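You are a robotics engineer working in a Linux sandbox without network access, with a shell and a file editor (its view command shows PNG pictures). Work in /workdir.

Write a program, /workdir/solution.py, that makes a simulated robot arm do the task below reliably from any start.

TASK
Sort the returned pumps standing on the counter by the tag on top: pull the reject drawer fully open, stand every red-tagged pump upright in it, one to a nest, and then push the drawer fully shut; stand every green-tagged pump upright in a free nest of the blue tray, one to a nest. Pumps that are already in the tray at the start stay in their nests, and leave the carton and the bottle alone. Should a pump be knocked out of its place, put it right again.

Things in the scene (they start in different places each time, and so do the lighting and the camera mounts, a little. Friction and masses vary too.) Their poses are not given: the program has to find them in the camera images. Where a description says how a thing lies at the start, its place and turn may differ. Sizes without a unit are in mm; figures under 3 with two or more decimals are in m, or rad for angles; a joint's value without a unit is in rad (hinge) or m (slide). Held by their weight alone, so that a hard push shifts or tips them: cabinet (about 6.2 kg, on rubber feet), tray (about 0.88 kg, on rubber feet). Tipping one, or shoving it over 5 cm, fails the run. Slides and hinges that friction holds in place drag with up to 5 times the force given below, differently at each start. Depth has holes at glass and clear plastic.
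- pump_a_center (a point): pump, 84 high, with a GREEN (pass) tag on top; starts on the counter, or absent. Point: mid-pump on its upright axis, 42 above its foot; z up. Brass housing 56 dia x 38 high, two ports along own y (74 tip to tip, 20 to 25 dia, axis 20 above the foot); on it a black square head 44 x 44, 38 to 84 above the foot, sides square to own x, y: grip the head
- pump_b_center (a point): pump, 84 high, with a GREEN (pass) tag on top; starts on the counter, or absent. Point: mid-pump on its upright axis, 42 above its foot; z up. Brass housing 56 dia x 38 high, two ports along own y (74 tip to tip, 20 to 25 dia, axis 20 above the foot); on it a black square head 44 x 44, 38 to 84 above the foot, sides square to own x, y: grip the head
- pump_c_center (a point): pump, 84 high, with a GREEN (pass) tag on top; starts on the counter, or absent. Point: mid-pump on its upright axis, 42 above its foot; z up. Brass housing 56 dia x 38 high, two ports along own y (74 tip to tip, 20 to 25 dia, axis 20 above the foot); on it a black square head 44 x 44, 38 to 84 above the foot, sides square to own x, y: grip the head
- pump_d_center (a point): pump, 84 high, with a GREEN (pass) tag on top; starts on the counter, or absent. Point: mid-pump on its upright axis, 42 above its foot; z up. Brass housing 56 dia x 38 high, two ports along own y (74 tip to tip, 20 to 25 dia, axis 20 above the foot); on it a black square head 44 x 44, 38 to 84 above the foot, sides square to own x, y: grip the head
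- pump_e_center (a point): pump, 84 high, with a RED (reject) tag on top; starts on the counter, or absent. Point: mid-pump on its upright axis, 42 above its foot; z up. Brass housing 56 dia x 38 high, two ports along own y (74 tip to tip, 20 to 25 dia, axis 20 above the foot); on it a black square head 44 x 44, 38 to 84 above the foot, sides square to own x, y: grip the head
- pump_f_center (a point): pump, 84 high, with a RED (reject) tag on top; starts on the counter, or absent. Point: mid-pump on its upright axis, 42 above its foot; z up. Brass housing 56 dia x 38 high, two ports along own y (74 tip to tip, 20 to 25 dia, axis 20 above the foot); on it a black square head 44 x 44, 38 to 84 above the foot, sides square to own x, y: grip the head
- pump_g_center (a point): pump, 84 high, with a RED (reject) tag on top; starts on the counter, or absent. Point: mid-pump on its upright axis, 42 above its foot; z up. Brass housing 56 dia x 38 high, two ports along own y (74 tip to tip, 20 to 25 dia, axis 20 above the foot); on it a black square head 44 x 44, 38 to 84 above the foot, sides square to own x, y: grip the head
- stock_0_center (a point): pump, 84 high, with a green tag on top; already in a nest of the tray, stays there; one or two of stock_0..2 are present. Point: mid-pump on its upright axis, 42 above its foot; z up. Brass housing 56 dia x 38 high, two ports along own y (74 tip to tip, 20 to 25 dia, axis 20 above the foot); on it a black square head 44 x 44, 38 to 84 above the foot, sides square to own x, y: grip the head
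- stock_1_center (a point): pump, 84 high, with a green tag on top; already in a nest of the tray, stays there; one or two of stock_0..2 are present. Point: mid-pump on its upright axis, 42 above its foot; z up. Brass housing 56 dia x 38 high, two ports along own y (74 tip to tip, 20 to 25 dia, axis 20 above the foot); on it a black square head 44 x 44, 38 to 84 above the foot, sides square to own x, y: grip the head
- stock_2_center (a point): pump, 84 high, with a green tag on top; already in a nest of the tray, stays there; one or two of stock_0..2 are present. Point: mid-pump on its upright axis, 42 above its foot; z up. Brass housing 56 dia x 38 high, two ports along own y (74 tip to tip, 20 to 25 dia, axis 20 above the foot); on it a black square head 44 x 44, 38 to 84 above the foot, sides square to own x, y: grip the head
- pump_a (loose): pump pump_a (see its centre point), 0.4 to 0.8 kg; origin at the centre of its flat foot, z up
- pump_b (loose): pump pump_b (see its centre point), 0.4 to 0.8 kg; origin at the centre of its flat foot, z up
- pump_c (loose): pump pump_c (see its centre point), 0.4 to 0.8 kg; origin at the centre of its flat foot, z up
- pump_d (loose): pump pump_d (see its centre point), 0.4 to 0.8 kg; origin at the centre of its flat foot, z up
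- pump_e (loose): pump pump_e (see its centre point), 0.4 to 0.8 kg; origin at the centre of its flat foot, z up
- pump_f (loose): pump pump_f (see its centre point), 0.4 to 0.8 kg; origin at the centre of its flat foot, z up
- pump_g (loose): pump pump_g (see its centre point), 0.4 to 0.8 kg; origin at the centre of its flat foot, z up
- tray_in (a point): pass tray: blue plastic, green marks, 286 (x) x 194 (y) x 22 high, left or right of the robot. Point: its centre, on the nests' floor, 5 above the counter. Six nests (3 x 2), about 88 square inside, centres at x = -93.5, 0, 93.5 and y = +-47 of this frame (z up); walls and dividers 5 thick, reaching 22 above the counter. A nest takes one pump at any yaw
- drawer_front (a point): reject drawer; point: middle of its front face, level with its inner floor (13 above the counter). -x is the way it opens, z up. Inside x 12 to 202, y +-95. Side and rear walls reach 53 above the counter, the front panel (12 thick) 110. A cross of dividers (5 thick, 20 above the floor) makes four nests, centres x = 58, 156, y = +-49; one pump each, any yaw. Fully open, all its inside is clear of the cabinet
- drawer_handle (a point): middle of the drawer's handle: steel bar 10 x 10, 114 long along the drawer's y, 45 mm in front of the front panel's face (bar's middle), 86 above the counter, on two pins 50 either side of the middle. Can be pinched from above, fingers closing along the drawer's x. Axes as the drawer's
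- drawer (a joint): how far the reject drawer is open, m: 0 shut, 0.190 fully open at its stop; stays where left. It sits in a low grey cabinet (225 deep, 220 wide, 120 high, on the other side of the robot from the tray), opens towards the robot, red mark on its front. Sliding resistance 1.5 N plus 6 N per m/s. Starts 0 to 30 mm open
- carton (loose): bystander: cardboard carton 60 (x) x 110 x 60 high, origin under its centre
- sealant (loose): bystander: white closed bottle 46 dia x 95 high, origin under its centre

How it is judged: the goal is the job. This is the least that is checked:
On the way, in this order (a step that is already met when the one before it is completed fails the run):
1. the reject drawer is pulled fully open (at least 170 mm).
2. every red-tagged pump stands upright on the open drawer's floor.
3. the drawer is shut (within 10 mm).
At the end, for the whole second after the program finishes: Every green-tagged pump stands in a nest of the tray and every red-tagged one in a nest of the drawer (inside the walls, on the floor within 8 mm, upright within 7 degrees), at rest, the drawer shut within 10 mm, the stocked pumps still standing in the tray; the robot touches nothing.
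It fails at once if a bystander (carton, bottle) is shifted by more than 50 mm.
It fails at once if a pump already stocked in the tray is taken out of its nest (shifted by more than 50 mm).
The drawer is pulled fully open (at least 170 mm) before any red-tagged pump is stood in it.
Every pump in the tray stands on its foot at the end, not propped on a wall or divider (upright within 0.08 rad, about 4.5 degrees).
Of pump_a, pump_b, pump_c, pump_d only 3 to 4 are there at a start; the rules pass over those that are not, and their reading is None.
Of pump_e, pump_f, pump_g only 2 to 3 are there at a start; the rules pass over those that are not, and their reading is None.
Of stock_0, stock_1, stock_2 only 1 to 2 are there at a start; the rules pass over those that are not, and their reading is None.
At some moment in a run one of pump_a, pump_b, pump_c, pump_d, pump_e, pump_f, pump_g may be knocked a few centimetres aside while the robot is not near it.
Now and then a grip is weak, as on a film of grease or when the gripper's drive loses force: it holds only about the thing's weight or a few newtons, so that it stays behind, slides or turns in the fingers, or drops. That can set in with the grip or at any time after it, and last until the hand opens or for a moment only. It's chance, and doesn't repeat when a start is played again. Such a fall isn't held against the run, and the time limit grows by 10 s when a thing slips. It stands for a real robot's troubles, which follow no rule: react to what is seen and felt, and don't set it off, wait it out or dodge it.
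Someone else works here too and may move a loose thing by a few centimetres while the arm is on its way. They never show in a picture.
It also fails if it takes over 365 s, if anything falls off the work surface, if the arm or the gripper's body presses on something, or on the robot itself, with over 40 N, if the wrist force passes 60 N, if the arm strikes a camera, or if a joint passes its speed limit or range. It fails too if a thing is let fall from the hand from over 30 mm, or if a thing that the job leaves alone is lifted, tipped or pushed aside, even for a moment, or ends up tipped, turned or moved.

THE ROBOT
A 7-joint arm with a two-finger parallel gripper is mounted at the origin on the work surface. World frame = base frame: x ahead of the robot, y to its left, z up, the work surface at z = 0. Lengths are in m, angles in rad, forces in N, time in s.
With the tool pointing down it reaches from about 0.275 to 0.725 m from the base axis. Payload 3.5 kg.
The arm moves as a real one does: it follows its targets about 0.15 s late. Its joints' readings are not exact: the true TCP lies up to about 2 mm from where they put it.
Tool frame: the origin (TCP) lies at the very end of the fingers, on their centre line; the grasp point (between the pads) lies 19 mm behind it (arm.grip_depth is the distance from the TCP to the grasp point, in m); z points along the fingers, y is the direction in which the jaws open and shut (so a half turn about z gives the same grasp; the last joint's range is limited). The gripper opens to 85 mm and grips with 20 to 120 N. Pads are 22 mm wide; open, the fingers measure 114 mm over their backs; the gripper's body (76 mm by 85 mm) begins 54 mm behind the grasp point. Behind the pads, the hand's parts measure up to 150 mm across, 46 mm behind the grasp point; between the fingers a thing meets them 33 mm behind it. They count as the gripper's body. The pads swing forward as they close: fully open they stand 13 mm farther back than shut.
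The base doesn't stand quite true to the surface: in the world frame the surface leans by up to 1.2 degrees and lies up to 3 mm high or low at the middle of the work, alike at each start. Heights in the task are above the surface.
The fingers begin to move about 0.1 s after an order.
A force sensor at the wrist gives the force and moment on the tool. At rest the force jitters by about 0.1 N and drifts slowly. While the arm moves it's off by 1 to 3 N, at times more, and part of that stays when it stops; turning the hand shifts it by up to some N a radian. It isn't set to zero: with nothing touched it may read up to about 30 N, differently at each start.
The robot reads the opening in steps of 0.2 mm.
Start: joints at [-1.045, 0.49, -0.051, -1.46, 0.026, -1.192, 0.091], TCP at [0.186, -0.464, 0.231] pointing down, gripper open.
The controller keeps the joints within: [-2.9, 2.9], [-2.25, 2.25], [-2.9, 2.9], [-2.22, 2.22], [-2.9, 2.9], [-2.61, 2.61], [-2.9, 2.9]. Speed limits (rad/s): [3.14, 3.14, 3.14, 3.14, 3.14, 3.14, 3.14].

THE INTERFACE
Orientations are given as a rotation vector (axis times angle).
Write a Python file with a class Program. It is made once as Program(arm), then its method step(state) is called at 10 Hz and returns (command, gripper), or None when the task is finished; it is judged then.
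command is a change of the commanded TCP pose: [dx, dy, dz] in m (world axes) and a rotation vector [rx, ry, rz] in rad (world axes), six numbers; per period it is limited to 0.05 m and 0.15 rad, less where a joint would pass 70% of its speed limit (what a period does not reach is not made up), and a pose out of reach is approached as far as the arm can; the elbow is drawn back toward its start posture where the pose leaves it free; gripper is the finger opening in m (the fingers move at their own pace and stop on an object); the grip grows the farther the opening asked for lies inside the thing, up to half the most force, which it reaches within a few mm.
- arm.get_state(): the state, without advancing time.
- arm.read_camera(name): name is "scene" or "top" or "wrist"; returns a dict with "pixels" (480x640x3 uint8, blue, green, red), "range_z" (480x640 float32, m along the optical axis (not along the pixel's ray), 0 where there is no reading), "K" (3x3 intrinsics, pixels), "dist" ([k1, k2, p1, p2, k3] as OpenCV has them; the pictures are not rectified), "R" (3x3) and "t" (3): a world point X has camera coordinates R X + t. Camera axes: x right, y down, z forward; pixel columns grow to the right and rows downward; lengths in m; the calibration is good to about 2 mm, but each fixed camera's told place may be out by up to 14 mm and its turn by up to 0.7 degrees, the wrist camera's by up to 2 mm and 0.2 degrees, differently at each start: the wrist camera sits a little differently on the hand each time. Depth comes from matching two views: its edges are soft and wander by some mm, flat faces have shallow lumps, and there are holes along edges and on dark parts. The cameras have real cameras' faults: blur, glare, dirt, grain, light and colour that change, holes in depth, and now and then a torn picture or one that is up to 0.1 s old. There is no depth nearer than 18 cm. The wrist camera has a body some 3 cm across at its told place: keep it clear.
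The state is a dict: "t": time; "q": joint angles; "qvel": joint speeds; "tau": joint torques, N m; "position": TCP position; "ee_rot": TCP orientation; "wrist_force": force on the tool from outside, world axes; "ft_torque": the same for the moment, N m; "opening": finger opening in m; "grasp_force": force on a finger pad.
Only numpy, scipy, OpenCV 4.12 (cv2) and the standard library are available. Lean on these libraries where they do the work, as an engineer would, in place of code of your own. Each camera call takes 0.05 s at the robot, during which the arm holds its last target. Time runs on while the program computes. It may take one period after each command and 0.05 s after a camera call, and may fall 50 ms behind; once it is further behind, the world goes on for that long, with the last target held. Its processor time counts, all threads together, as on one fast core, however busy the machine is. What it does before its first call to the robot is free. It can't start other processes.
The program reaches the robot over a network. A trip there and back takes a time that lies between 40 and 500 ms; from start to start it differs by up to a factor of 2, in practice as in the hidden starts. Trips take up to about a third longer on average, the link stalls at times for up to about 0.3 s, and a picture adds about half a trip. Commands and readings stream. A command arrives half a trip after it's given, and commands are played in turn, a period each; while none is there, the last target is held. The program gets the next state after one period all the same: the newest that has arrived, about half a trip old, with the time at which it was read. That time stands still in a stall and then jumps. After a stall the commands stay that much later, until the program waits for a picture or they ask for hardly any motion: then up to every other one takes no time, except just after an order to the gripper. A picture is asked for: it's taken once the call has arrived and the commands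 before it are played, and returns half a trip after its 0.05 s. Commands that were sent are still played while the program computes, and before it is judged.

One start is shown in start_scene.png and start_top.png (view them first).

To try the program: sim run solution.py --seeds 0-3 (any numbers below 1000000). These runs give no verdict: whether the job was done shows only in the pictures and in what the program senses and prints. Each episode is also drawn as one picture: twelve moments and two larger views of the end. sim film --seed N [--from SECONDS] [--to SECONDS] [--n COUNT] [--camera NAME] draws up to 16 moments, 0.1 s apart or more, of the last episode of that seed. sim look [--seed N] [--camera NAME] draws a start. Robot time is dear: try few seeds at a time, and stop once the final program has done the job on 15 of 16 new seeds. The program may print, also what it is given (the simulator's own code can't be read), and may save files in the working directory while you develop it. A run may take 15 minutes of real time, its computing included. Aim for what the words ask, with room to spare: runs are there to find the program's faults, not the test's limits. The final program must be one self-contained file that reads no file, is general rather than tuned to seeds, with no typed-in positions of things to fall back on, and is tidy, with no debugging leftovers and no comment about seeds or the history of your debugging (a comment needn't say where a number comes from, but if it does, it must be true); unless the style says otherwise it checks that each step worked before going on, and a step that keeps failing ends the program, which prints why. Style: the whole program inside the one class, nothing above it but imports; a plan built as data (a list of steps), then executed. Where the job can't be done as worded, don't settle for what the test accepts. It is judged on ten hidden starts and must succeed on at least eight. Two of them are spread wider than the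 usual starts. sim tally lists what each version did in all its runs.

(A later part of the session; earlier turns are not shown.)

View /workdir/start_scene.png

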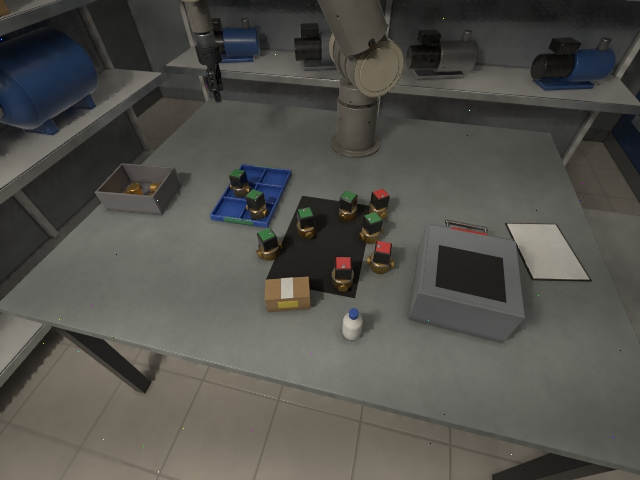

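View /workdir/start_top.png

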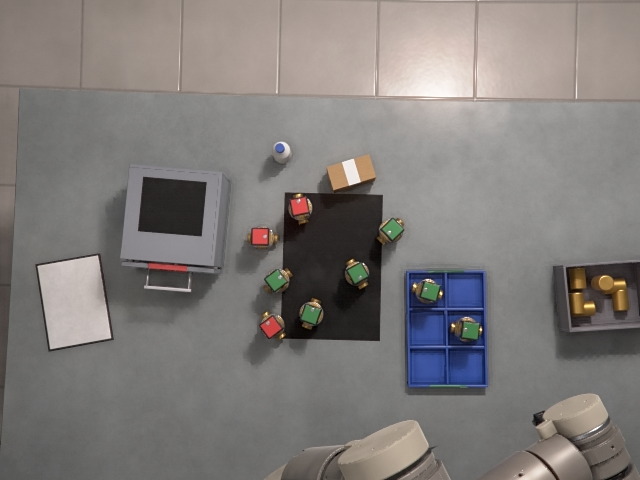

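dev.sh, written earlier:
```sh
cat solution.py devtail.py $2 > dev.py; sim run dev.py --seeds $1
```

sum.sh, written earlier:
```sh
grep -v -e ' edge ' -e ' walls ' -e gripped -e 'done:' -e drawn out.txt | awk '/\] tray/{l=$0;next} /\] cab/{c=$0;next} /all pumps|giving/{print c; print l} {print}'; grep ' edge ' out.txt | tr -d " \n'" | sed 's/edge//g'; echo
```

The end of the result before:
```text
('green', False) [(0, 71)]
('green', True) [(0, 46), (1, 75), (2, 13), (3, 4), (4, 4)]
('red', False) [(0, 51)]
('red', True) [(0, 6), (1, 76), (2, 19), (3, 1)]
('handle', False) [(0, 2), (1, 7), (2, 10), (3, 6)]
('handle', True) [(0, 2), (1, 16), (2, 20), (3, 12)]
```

```bash
cd /workdir; rm data/run_501078*; sh dev.sh 20 inj2.py > out.txt; sh sum.sh; sed -n 1,560p solution.py
```

```bash
cd /workdir; sed -n '561,$p' solution.py; awk 'length>120' solution.py; python3 -m pyflakes solution.py
```

```text
seed 20: ran (309.5 s, 4.53 s of it while the program computed)
  peaks (forces smoothed over 0.04 s; joint_speed as a share of its limit): {'wrist_N': 17.18, 'joint_speed': 0.52}; upsets: ['pump_e was moved 26 mm at 12.1 s']
  printed:
    data/run_501078
    [ 13.3 s] pumps: {'green': 5, 'red': 3}, of which 2 in the tray
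    inject [0.    0.026 0.022]
    inject path
    [144.3 s] trouble (open the drawer): the grip has only 33 N
    [206.1 s] trouble (stand the red pumps in the drawer): the grip has only 17 N
    inject [ 0.    -0.026  0.022]
    [248.6 s] the pump may have slid in the fingers; feeling for the floor
    [264.8 s] trouble (stand the red pumps in the drawer): there is no room for the fingers
    [270.8 s] trouble (stand the red pumps in the drawer): there is no room for the fingers
    [276.9 s] trouble (stand the red pumps in the drawer): there is no room for the fingers
    [283.4 s] trouble (stand the red pumps in the drawer): there is no room for the fingers
    [290.1 s] trouble (stand the red pumps in the drawer): the red pump is no longer where it was
    [298.8 s] trouble (stand the red pumps in the drawer): the red pump is no longer where it was
    [307.4 s] trouble (stand the red pumps in the drawer): there is no room for the fingers
    [301.9 s] cab [ 5.482e+02 -3.791e+02  1.000e-01] out 188.2
    [118.7 s] tray [580.5 291.9   3.4] (0.8 1.9 1.2|0.0) (0.7 0.2 0.9|0.0) (0.9 2.0 0.9|0.0)
    [308.0 s] giving up, cannot stand the red pumps in the drawer: there is no room for the fingers
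1 run
[-0.9,-0.6][-2.1,-1.8][][-1.3,0.2][0.5,0.8][-1.5,0.1][-1.7,-1.3,-0.6][-2.0,-1.0][0.2,-0.8,-0.2][-1.3,-8.5]
import itertools
from types import SimpleNamespace

import cv2
import numpy as np
from scipy import ndimage
from scipy.optimize import least_squares
from scipy.spatial.transform import Rotation


class Program:
    """Sorts the pumps: green tags into the tray, red tags into the reject drawer.

    The top camera gives a rough layout; all that is touched is measured with the wrist
    camera's depth. Positions are in the counter frame: the world frame levelled so that the
    counter is z = 0. A flat pose is (x, y, yaw). Methods that move the arm are generators
    that yield one command per period.
    """

    class Trouble(Exception):
        """An action did not work; the step it belongs to may be tried again."""

    class Blocked(Trouble):
        """The hand met more force than the move allows."""

    PERIOD = 0.1
    TIME_LIMIT = 355.0
    UP = np.array([0.0, 0.0, 1.0])

    # Pump
    PUMP_HEIGHT = 0.084
    PUMP_RADIUS = 0.037
    HEAD = 0.044
    MOST_SLIDE = 0.034          # how far it can slide down the pads and still be held
    FALLEN = np.radians(35)     # a pump that leans more is first stood up on the counter
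    TAG = 0.036

    # Tray and drawer in their own frames; a line is (x0, y0, x1, y1).
    TRAY_FLOOR = 0.005
    TRAY_HEIGHT = 0.022
    TRAY_NESTS = list(itertools.product((-0.0935, 0.0, 0.0935), (-0.047, 0.047)))
    TRAY_WALLS = ([(x, -0.0945, x, 0.0945) for x in (-0.1405, -0.04675, 0.04675, 0.1405)]
                  + [(-0.1405, y, 0.1405, y) for y in (-0.0945, 0.0, 0.0945)])
    DRAWER_FLOOR = 0.013
    DRAWER_NESTS = list(itertools.product((0.058, 0.156), (-0.049, 0.049)))
    DRAWER_WALLS = ([(x, -0.096, x, 0.096) for x in (0.012, 0.107, 0.203)]
                    + [(0.012, y, 0.203, y) for y in (-0.096, 0.0, 0.096)])
    DRAWER_TRAVEL = 0.190
    PANEL_X = 0.006
    PANEL_HEIGHT = 0.110
    HANDLE_X = -0.045
    HANDLE_Z = 0.086
    HANDLE_BAR = 0.010
    HANDLE_LINES = [(-0.045, -0.057, -0.045, 0.057), (-0.045, -0.05, 0.0, -0.05), (-0.045, 0.05, 0.0, 0.05),
                    (0.0, -0.105, 0.0, 0.105)]
    # The cabinet's frame is that of the shut drawer.
    CABINET_EDGES = [(0.012, -0.11, 0.012, 0.11), (0.237, -0.11, 0.237, 0.11),
                     (0.012, -0.11, 0.237, -0.11), (0.012, 0.11, 0.237, 0.11)]
    CABINET_MIDDLE = 0.1245
    CABINET_HEIGHT = 0.120

    # Hand and arm
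    OPEN = 0.085
    PAD = 0.022
    SQUEEZE = 0.030
    FIRM = 50.0                 # N on a pad; a sound grip has about 60
    TRAVEL_Z = 0.18
    SURVEY_Z = 0.29
    STANDOFF = 0.085            # before a grip: the nearest that the pump's top still has depth
    REACH = (0.30, 0.68)        # radii within which the hand travels and looks
    SHOULDER = np.array([0.0, 0.0, 0.345])
    WRIST_TO_TCP = 0.361
    STRETCH = (0.36, 0.74)      # shoulder to wrist, between a folded and a nearly straight elbow
    OUTWARD = np.radians(14)    # lean of the hand that takes it to far places
    MOST_LEAN = np.radians(56)
    CAMERA = np.array([0.068, 0.011, -0.143])

    # Height map
    CELL = 0.004
    MAP_CORNER = np.array([-0.1, -0.9])
    MAP_SHAPE = (300, 450)

    def __init__(self, arm):
        self.arm = arm
        self.plan = [
            dict(name="survey the counter", do=self.survey, tries=3),
            dict(name="stand the green pumps in the tray", do=self.sort, args=("green",), tries=8),
            dict(name="open the drawer", do=self.open_drawer, tries=4),
            dict(name="stand the red pumps in the drawer", do=self.sort, args=("red",), tries=8),
            dict(name="shut the drawer", do=self.shut_drawer, tries=3, back_to="open the drawer"),
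            dict(name="check the tray again", do=self.sort, args=("green",), tries=4),
        ]
        self.state = None
        self.level = Rotation.identity()
        self.origin = np.zeros(3)
        self.position = None        # commanded TCP position
        self.angles = None          # commanded TCP orientation: (tilt x, tilt y, yaw)
        self.home = None            # where the hand starts, clear of the fixed cameras' view
        self.width = self.OPEN      # commanded finger opening
        self.held = None
        self.overviews = itertools.cycle(("top", "scene"))
        self.rays = {}              # each camera's pixel rays in its own frame
        self.heights = np.zeros(self.MAP_SHAPE, np.float32)
        self.cells = (np.moveaxis(np.indices(self.MAP_SHAPE), 0, -1) + 0.5) * self.CELL + self.MAP_CORNER
        self.pumps = []
        self.lost = []              # where pumps were last known before they went missing
        self.stock = []
        self.count = {}
        self.tray = None
        self.cabinet = None
        self.drawer_out = 0.0
        self.commands = self.execute()

    def step(self, state):
        self.state = state
        command = next(self.commands, None)
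        return None if command is None else (command, self.width)

    def say(self, text):
        print(f"[{self.state['t']:5.1f} s] {text}")

    # ------------------------------------------------------------------ the plan

    def execute(self):
        """Runs the plan; a step that fails is tried again until its tries are used up."""
        yield from self.wait(0.5)
        self.position, self.angles = self.measured_pose()
        self.home = self.position, self.angles[2]
        names = [step["name"] for step in self.plan]
        failures = dict.fromkeys(names, 0)
        index = 0
        while index < len(self.plan):
            step = self.plan[index]
            name = step["name"]
            try:
                yield from step["do"](*step.get("args", ()))
                self.say(f"done: {name}")
                index += 1
            except self.Trouble as trouble:
                failures[name] += 1
                self.say(f"trouble ({name}): {trouble}")
                yield from self.back_off()
                if failures[name] >= step["tries"] or self.state["t"] > self.TIME_LIMIT:
                    self.say(f"giving up, cannot {name}: {trouble}")
                    return
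                index = names.index(step.get("back_to", name))
        self.say("all pumps are sorted and the drawer is shut")

    def survey(self):
        """Finds the counter's plane, the tray, the cabinet and every pump."""
        yield from self.travel(*self.home)
        self.tray, self.cabinet, heads = self.rough_layout(self.take_view(next(self.overviews)))
        middle = (self.tray[:2] + self.cabinet[:2]) / 2
        stops = {"tray": self.viewpoint("green"), "cabinet": self.viewpoint("red"),
                 "middle": (np.r_[middle - (0.01, 0.0), self.SURVEY_Z + 0.04], 0.0)}
        frames = {}
        for name in sorted(stops, key=lambda n: np.linalg.norm(stops[n][0] - self.position)):
            yield from self.travel(*stops[name])
            frames[name] = self.arm.read_camera("wrist")
        self.level_frame([self.make_view("wrist", frame) for frame in frames.values()])
        views = {name: self.make_view("wrist", frame) for name, frame in frames.items()}
        self.pumps = []
        for view in views.values():
            self.remember(view)
        self.fit_tray(views["tray"])
        self.fit_cabinet(views["cabinet"])
        for head, colour in heads:
            if not self.pump_near(head, 0.05):
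                view = yield from self.look(head, self.TRAVEL_Z + 0.04)
                if colour and not self.pump_near(head, 0.05):
                    self.pumps += self.find_fallen(view, colour)
        yield from self.read_tags()
        self.stock = [pump.top for pump in self.pumps if pump.colour == "green" and self.is_seated(pump)]
        self.count = {colour: sum(pump.colour == colour for pump in self.pumps)
                      for colour in ("green", "red")}
        self.say(f"pumps: {self.count}, of which {len(self.stock)} in the tray")
        if not (self.stock and self.count["green"] >= len(self.stock) + 3 and self.count["red"] >= 2):
            raise self.Trouble("too few pumps were seen")

    def sort(self, colour):
        """Stands every pump of one colour in a nest, and sees each of them stand there."""
        for _ in range(self.count[colour] + 6):
            yield from self.inspect(colour)
            if self.is_missing(colour):
                yield from self.search(colour)
            if not self.unsorted(colour):
                return
            pump = self.next_pump(colour)
            if self.is_fallen(pump):
                yield from self.set_aside(pump)
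            else:
                nest = self.choose_nest(colour, pump)
                yield from self.pick(pump, nest)
                yield from self.place(nest, colour)
        raise self.Trouble(f"the {colour} pumps do not stay in their nests")

    def set_aside(self, pump):
        """Stands a pump on a free part of the counter; a hemmed-in fallen one is laid there first."""
        for _ in range(3):
            yield from self.pick(pump)
            pump = yield from self.place(self.free_spot())
            view = yield from self.look(pump.top, self.TRAVEL_Z)
            pump = self.find_again(pump, view)
            if not self.is_fallen(pump):
                return
        raise self.Trouble("the fallen pump cannot be stood up")

    def open_drawer(self):
        yield from self.inspect("red")
        for pump in list(self.pumps):
            if self.drawer_out < self.DRAWER_TRAVEL - 0.005 and self.in_drawer_path(pump.top, self.PUMP_RADIUS):
                yield from self.set_aside(pump)
        if self.drawer_out < self.DRAWER_TRAVEL - 0.005:
            yield from self.pull_drawer()
            yield from self.inspect("red")
        if self.drawer_out < self.DRAWER_TRAVEL - 0.005:
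            raise self.Trouble(f"the drawer is only {self.drawer_out * 1000:.0f} mm open")

    def shut_drawer(self):
        """Pushes the drawer shut; one that is left a little ajar is pushed again."""
        for _ in range(3):
            yield from self.push_drawer()
            yield from self.inspect("red")
            if self.drawer_out < 0.003:
                return
            if self.drawer_out > 0.025:
                break
        raise self.Trouble(f"the drawer is still {self.drawer_out * 1000:.0f} mm open")

    def back_off(self):
        """After trouble: stands a pump that is still held on the counter, and lifts the hand clear."""
        for _ in range(2):
            if self.held and self.state["opening"] > self.HEAD - 0.006:
                try:
                    yield from self.place(self.free_spot())
                    return
                except self.Trouble as trouble:
                    self.say(f"could not set the pump down: {trouble}")
        if self.held:
            self.lost.append(self.measured_pose()[0])
            self.held = None
        yield from self.set_width(max(self.width, self.state["opening"] + 0.014))
        yield from self.withdraw()

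    # ------------------------------------------------------------------ looking

    def viewpoint(self, colour):
        """TCP position and yaw from which the tray (green) or the drawer (red) is seen whole."""
        if colour == "green":
            return np.r_[self.to_counter(self.tray, (0.0, 0.0)), self.SURVEY_Z - 0.04], 0.0
        x = -0.01 - 0.45 * self.drawer_out
        return np.r_[self.to_counter(self.cabinet, (x, 0.0)), self.SURVEY_Z], self.cabinet[2]

    def inspect(self, colour):
        """Measures the tray or the drawer anew. Only pumps that are seen in their nests count as there."""
        point, yaw = self.viewpoint(colour)
        view = yield from self.look(point, point[2], yaw)
        if colour == "green":
            self.fit_tray(view)
        else:
            self.fit_cabinet(view)
        for pump in list(self.pumps):
            if pump.colour == colour and self.is_seated(pump) and not any(pump is seen for seen in view.pumps):
                self.forget(pump)
                self.lost.append(pump.top)

    def look(self, point, height, yaw=None):
        self.width = self.OPEN
        yaw = np.arctan2(point[1], point[0]) if yaw is None else yaw
        yield from self.travel(np.r_[point[:2], height], yaw)
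        view = self.take_view("wrist")
        self.remember(view)
        return view

    def search(self, colour):
        """Looks for a pump that is not accounted for: where one was lost, then over the work area."""
        tray, cabinet = self.tray[:2], self.cabinet[:2]
        places = self.lost[-1:] + [self.position] + [
            tray + share * (cabinet - tray) + (shift, 0.0)
            for shift, share in ((0.1, 0.4), (-0.1, 0.4), (0.0, 0.0), (-0.15, 1.0), (0.1, 0.8), (-0.15, 0.0))]
        for place in places:
            view = yield from self.look(place, self.SURVEY_Z - 0.03)
            yield from self.read_tags()
            if self.is_missing(colour):
                self.pumps += self.find_fallen(view, colour)
            if not self.is_missing(colour):
                return
        raise self.Trouble(f"a {colour} pump is missing")

    def read_tags(self):
        """Looks from other sides at pumps whose colour was lost in glare."""
        for shift in ((0.0, 0.0), (-0.09, 0.09), (-0.09, -0.09), (0.09, 0.0)):
            for top in [pump.top for pump in self.pumps if pump.colour is None]:
                yield from self.look(top[:2] + shift, self.TRAVEL_Z + 0.04)
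        if any(pump.colour is None for pump in self.pumps):
            raise self.Trouble("a pump's tag cannot be read")

    # ------------------------------------------------------------------ where pumps belong

    def drawer_pose(self):
        return np.r_[self.to_counter(self.cabinet, (-self.drawer_out, 0.0)), self.cabinet[2]]

    def container(self, colour):
        return self.tray if colour == "green" else self.drawer_pose()

    def nests(self, colour):
        """The middles of the nests' floors."""
        places, floor = {"green": (self.TRAY_NESTS, self.TRAY_FLOOR),
                         "red": (self.DRAWER_NESTS, self.DRAWER_FLOOR)}[colour]
        return np.c_[self.to_counter(self.container(colour), places), np.full(len(places), floor)]

    def is_seated(self, pump):
        if any(np.linalg.norm(pump.top - top) < 0.02 for top in self.stock):
            return True
        offsets = pump.top - self.PUMP_HEIGHT * self.UP - self.nests(pump.colour)
        offset = offsets[np.argmin(np.linalg.norm(offsets, axis=1))]
        return (np.linalg.norm(offset[:2]) < 0.026 and abs(offset[2]) < 0.004
                and self.lean(pump.axes) < np.radians(3.0))

    def is_fallen(self, pump):
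        return self.lean(pump.axes) > self.FALLEN

    def is_missing(self, colour):
        return sum(pump.colour == colour for pump in self.pumps) < self.count[colour]

    def seated_count(self, colour):
        return sum(pump.colour == colour and self.is_seated(pump) for pump in self.pumps)

    def unsorted(self, colour):
        return [pump for pump in self.pumps if pump.colour == colour and not self.is_seated(pump)]

    def pump_near(self, point, within):
        def distance(pump):
            return np.linalg.norm(pump.top[:2] - point[:2])
        return min((pump for pump in self.pumps if distance(pump) < within), key=distance, default=None)

    def next_pump(self, colour):
        """Of the pumps with room for the hand a fallen one, or else the one nearest to its container."""
        goal = self.nests(colour).mean(axis=0)

        def rank(pump):
            room = self.choose_grasp(pump).room
            return room < 0.0, not self.is_fallen(pump), -min(room, 0.004), np.linalg.norm(pump.top - goal)
        return min(self.unsorted(colour), key=rank)

    def choose_nest(self, colour, pump):
        """A free nest in easy reach. The far side goes first, so that later pumps need not pass over it."""
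        others = [other.top[:2] for other in self.pumps if other is not pump]
        free = []
        for nest in self.nests(colour):
            floor = self.obstacles(nest, 0.03)
            floor = floor[~self.within_pump(pump, floor)]
            taken = any(np.linalg.norm(top - nest[:2]) < 0.06 for top in others)
            if not taken and np.sum(floor[:, 2] > nest[2] + 0.015) < 20:
                free.append(nest)
        if not free:
            raise self.Trouble("no nest is free")
        needed = max(self.count[colour] - self.seated_count(colour), 1)
        free.sort(key=lambda nest: np.linalg.norm(nest[:2]))
        return max(free[:needed], key=lambda nest: abs(nest[1]))

    def in_drawer_path(self, points, margin):
        """Whether points lie where the drawer, and the hand on its handle, will pass."""
        x, y = self.to_local(self.cabinet, points[..., :2]).T
        return ((abs(y) < 0.11 + margin) & (x < -self.drawer_out)
                & (x > self.HANDLE_X - self.DRAWER_TRAVEL - 0.05 - margin))

    def free_spot(self):
        """The nearest place on the counter with room around it, out of the drawer's way."""
        room = ndimage.distance_transform_edt(self.heights < 0.012).ravel() * self.CELL
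        spots = self.cells.reshape(-1, 2)
        radius = np.linalg.norm(spots, axis=1)
        between = (spots[:, 1] - self.tray[1]) * (spots[:, 1] - self.cabinet[1]) < 0
        usable = between & (radius > 0.47) & (radius < 0.63) & (spots[:, 0] > 0.25) & ~self.in_drawer_path(spots, 0.07)
        cost = np.linalg.norm(spots - self.position[:2], axis=1) - 10 * np.minimum(room, 0.12)
        return np.r_[spots[np.argmin(np.where(usable, cost, np.inf))], 0.0]

    # ------------------------------------------------------------------ handling a pump

    def pick(self, pump, goal=None):
        """Measures the pump from above and again just before the fingers go down; grips its head."""
        grasp = self.choose_grasp(pump, goal)
        view = yield from self.look(pump.top, max(self.TRAVEL_Z, pump.top[2] + 0.09), grasp.angles[2])
        pump = self.find_again(pump, view)
        for _ in range(4):
            grasp = self.choose_grasp(pump, goal)
            if grasp.room < -0.003:
                raise self.Trouble("there is no room for the fingers")
            hand = self.orientation(grasp.angles)
            ready = grasp.position - self.STANDOFF * hand.apply(self.UP)
            self.width = grasp.width
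            if np.linalg.norm(np.r_[ready[:2] - self.position[:2], 0.1 * (grasp.angles - self.angles)]) > 0.02:
                yield from self.glide(np.r_[ready[:2], max(self.position[2], self.TRAVEL_Z)], grasp.angles)
            yield from self.glide(ready, grasp.angles, speed=0.25)
            yield from self.settle()
            if self.is_fallen(pump):
                break
            view = self.take_view("wrist")
            self.remember(view)
            before, pump = pump, self.find_again(pump, view)
            room = self.hand_room(grasp.position, hand, grasp.width, self.obstacles_around(pump))
            if np.linalg.norm(pump.top - before.top) < 0.003 and room > min(grasp.room - 0.003, 0.003):
                break
            yield from self.withdraw()
        else:
            raise self.Trouble("the pump does not stay where it was seen")
        yield from self.glide(grasp.position, speed=0.1, limit=15.0)
        yield from self.settle(limit=15.0)
        yield from self.set_width(self.SQUEEZE)
        if not self.HEAD - 0.005 < self.state["opening"] < grasp.width - 0.006:
            raise self.Trouble(f"the fingers closed to {self.state['opening'] * 1000:.0f} mm on the head")
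        self.held = SimpleNamespace(top=hand.inv().apply(pump.top - grasp.position) * (1.0, 0.0, 1.0),
                                    axes=hand.inv() * pump.axes, colour=pump.colour,
                                    rest=Rotation.identity() if grasp.stands else pump.axes,
                                    doubt=0.004 if self.lean(pump.axes) == 0.0 else 0.010, pixel=None)
        if not self.is_fallen(pump):
            front = np.cross(pump.axes.apply(self.UP), hand.apply((0.0, 1.0, 0.0)))
            self.held.pixel = self.project(view.frame, pump.top + front * self.TAG / 2 + ready - grasp.position)[:2]
            self.held.edge = self.tag_edge(self.take_view("wrist"))
        yield from self.wait(self.PERIOD)
        if self.state["grasp_force"] < self.FIRM:
            self.held = None
            raise self.Trouble(f"the grip has only {self.state['grasp_force']:.0f} N")
        self.forget(pump)
        self.heights[self.within_pump(pump, np.dstack([self.cells, self.heights]))] = 0.0
        self.say(f"gripped a {pump.colour} pump")

    def find_again(self, pump, view):
        """The same pump as a new view shows it."""
        self.forget(pump)

        def alike(pumps):
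            return [other for other in pumps if other.colour == pump.colour
                    and np.linalg.norm(other.top - pump.top) < 0.08 and not self.is_seated(other)]

        seen = alike(view.pumps)
        if not seen:
            seen = alike(self.find_fallen(view, pump.colour))
            self.pumps += seen
        if not seen:
            self.lost.append(pump.top)
            raise self.Trouble(f"the {pump.colour} pump is no longer where it was")
        return min(seen, key=lambda other: np.linalg.norm(other.top - pump.top))

    def place(self, spot, colour=None):
        """Carries the held pump to `spot`, on the counter or in a nest for `colour`, and sets it down."""
        release = self.choose_release(spot, colour)
        for point, turn in self.carry_route(release.position, release.angles, spot):
            yield from self.glide(point, turn, speed=0.25, holding=True)
        yield from self.settle(holding=True)
        view = self.take_view("wrist")
        self.check_hold(view)
        moved = spot if colour is None else self.follow_nest(view, spot, colour)
        if moved is not spot:
            self.say("the nest has been moved; following it")
            release = self.choose_release(moved, colour)
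            yield from self.glide(np.r_[release.position[:2], self.position[2]], release.angles, holding=True)
            yield from self.settle(holding=True)
        yield from self.lower(release.position)
        self.pumps.append(release.pump)
        self.held = None
        yield from self.set_width(self.state["opening"] + 0.016)
        yield from self.withdraw()
        return release.pump

    def follow_nest(self, view, nest, colour):
        """Where a nest is by the walls seen past the held pump: `nest` itself unless it has been moved."""
        old = self.container(colour)
        if colour == "green":
            lines, points = self.TRAY_WALLS, self.tray_points(view)
        else:
            lines = np.r_[self.DRAWER_WALLS, np.add(self.CABINET_EDGES, (self.drawer_out, 0.0) * 2)]
            points = np.r_[self.wall_points(view, old, self.DRAWER_WALLS, self.DRAWER_FLOOR + 0.012, 0.06),
                           self.cabinet_points(view)]
        new, share = self.fit_lines(points, lines, old)
        moved = np.r_[self.to_counter(new, self.to_local(old, nest[:2])), nest[2]]
        if share < max(0.6, self.share_on(points, lines, old) + 0.12) or np.linalg.norm(moved - nest) < 0.006:
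            return nest
        if colour == "green":
            self.tray = new
        else:
            self.cabinet = np.r_[self.to_counter(new, (self.drawer_out, 0.0)), new[2]]
        return moved

    def lower(self, position):
        """Lowers the held pump to the height from which its foot may touch, then feels for the floor."""
        guard = dict(limit=10.0, zero=self.force(), holding=True)
        doubt = self.held.doubt
        try:
            yield from self.glide(position + max(doubt, 0.025) * self.UP, speed=0.12, **guard)
            yield from self.glide(position + doubt * self.UP, speed=0.03, **guard)
            yield from self.settle(**guard)
        except self.Blocked:
            gap = self.position[2] - position[2]
            if gap > doubt + 0.003:
                raise self.Trouble(f"the pump met something {gap * 1000:.0f} mm above the floor")
        else:
            yield from self.creep(-self.UP, doubt + 0.003, 3.0, holding=True)

    def check_hold(self, view):
        """Compares the tag's place with that at the grip; a slide moves it up 1.5 pixels a millimetre."""
        held = self.held
        if held.pixel is None:
            return
        edge = self.tag_edge(view)
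        if None in (edge, held.edge) or not -2.0 < edge - held.edge < 4.0:
            self.say("the pump may have slid in the fingers; feeling for the floor")
            held.doubt = self.MOST_SLIDE

    def choose_grasp(self, pump, goal=None):
        """The grip on the head that leaves the hand most room and is easy to reach.

        The hand may be pitched about the jaws' axis: outward for a far pump or goal, and for a
        fallen pump by about half of the turn that stands it up or, failing that, to come from above.
        """
        obstacles = self.obstacles_around(pump)
        # A seat is how far under the top, and how far behind the TCP, the hand's axis crosses the pump's.
        deepest = self.arm.grip_depth
        pitches, seats, widths = (0.0, self.OUTWARD), ((0.019, deepest), (0.010, deepest)), (0.068, 0.056)
        if self.is_fallen(pump):
            pitches = np.radians([-105, -90, -75, -55, -45, -25, 0, 25, 45, 55, 75, 90, 105])
            seats, widths = ((0.022, 0.012), (0.022, 0.004), (0.024, -0.005)), (0.066, 0.053)
        elif goal is not None and self.is_far(goal + 0.16 * self.UP):
            pitches = (self.OUTWARD,)
        options = []
        for quarter, pitch in itertools.product(range(4), pitches):
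            hand = pump.axes * Rotation.from_euler("ZXY", (quarter * np.pi / 2, np.pi, pitch))
            if hand.apply(self.UP)[2] > -np.cos(self.MOST_LEAN):
                continue
            angles = self.angles_of(hand, pump.top)
            stands = abs(pitch) < self.MOST_LEAN
            for (depth, behind), width in itertools.product(seats, widths):
                position = pump.top - pump.axes.apply(self.UP) * depth + hand.apply(self.UP) * behind
                room = self.hand_room(position, hand, width, obstacles)
                score = (min(room, 0.008) + 3.0 * min(room, 0.0) + 0.2 * (depth + behind + width)
                         + 0.02 * (stands and room > 0.002)
                         - 0.003 * (pitch == self.OUTWARD) - self.awkwardness(position, angles))
                options.append(SimpleNamespace(position=position, angles=angles, width=width, room=room,
                                               stands=stands, score=score))
        if not options:
            raise self.Trouble("the pump's head faces away from any grip")
        return max(options, key=lambda option: option.score)

    def choose_release(self, spot, colour):
        """The hand pose that sets the held pump down at `spot`, and the pump as it will then be."""
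        held = self.held
        obstacles = self.obstacles(spot, 0.25, above=0.012)
        yaws = np.arange(12) * np.pi / 6 if colour is None else self.container(colour)[2] + np.arange(4) * np.pi / 2
        options = []
        for pump_yaw in yaws:
            axes = Rotation.from_euler("z", pump_yaw) * held.rest
            axis = axes.apply(self.UP)
            top = spot + np.r_[axis[:2] * self.PUMP_HEIGHT / 2, self.resting_height(axes)]
            hand = axes * held.axes.inv()
            position = top - hand.apply(held.top)
            angles = self.angles_of(hand, position)
            room = self.hand_room(position, hand, self.HEAD + 0.016, obstacles)
            score = min(room, 0.012) - 0.001 * abs(angles[2] - self.angles[2]) - self.awkwardness(position, angles)
            pump = SimpleNamespace(colour=held.colour, top=top, axes=axes)
            if self.is_fallen(pump):
```

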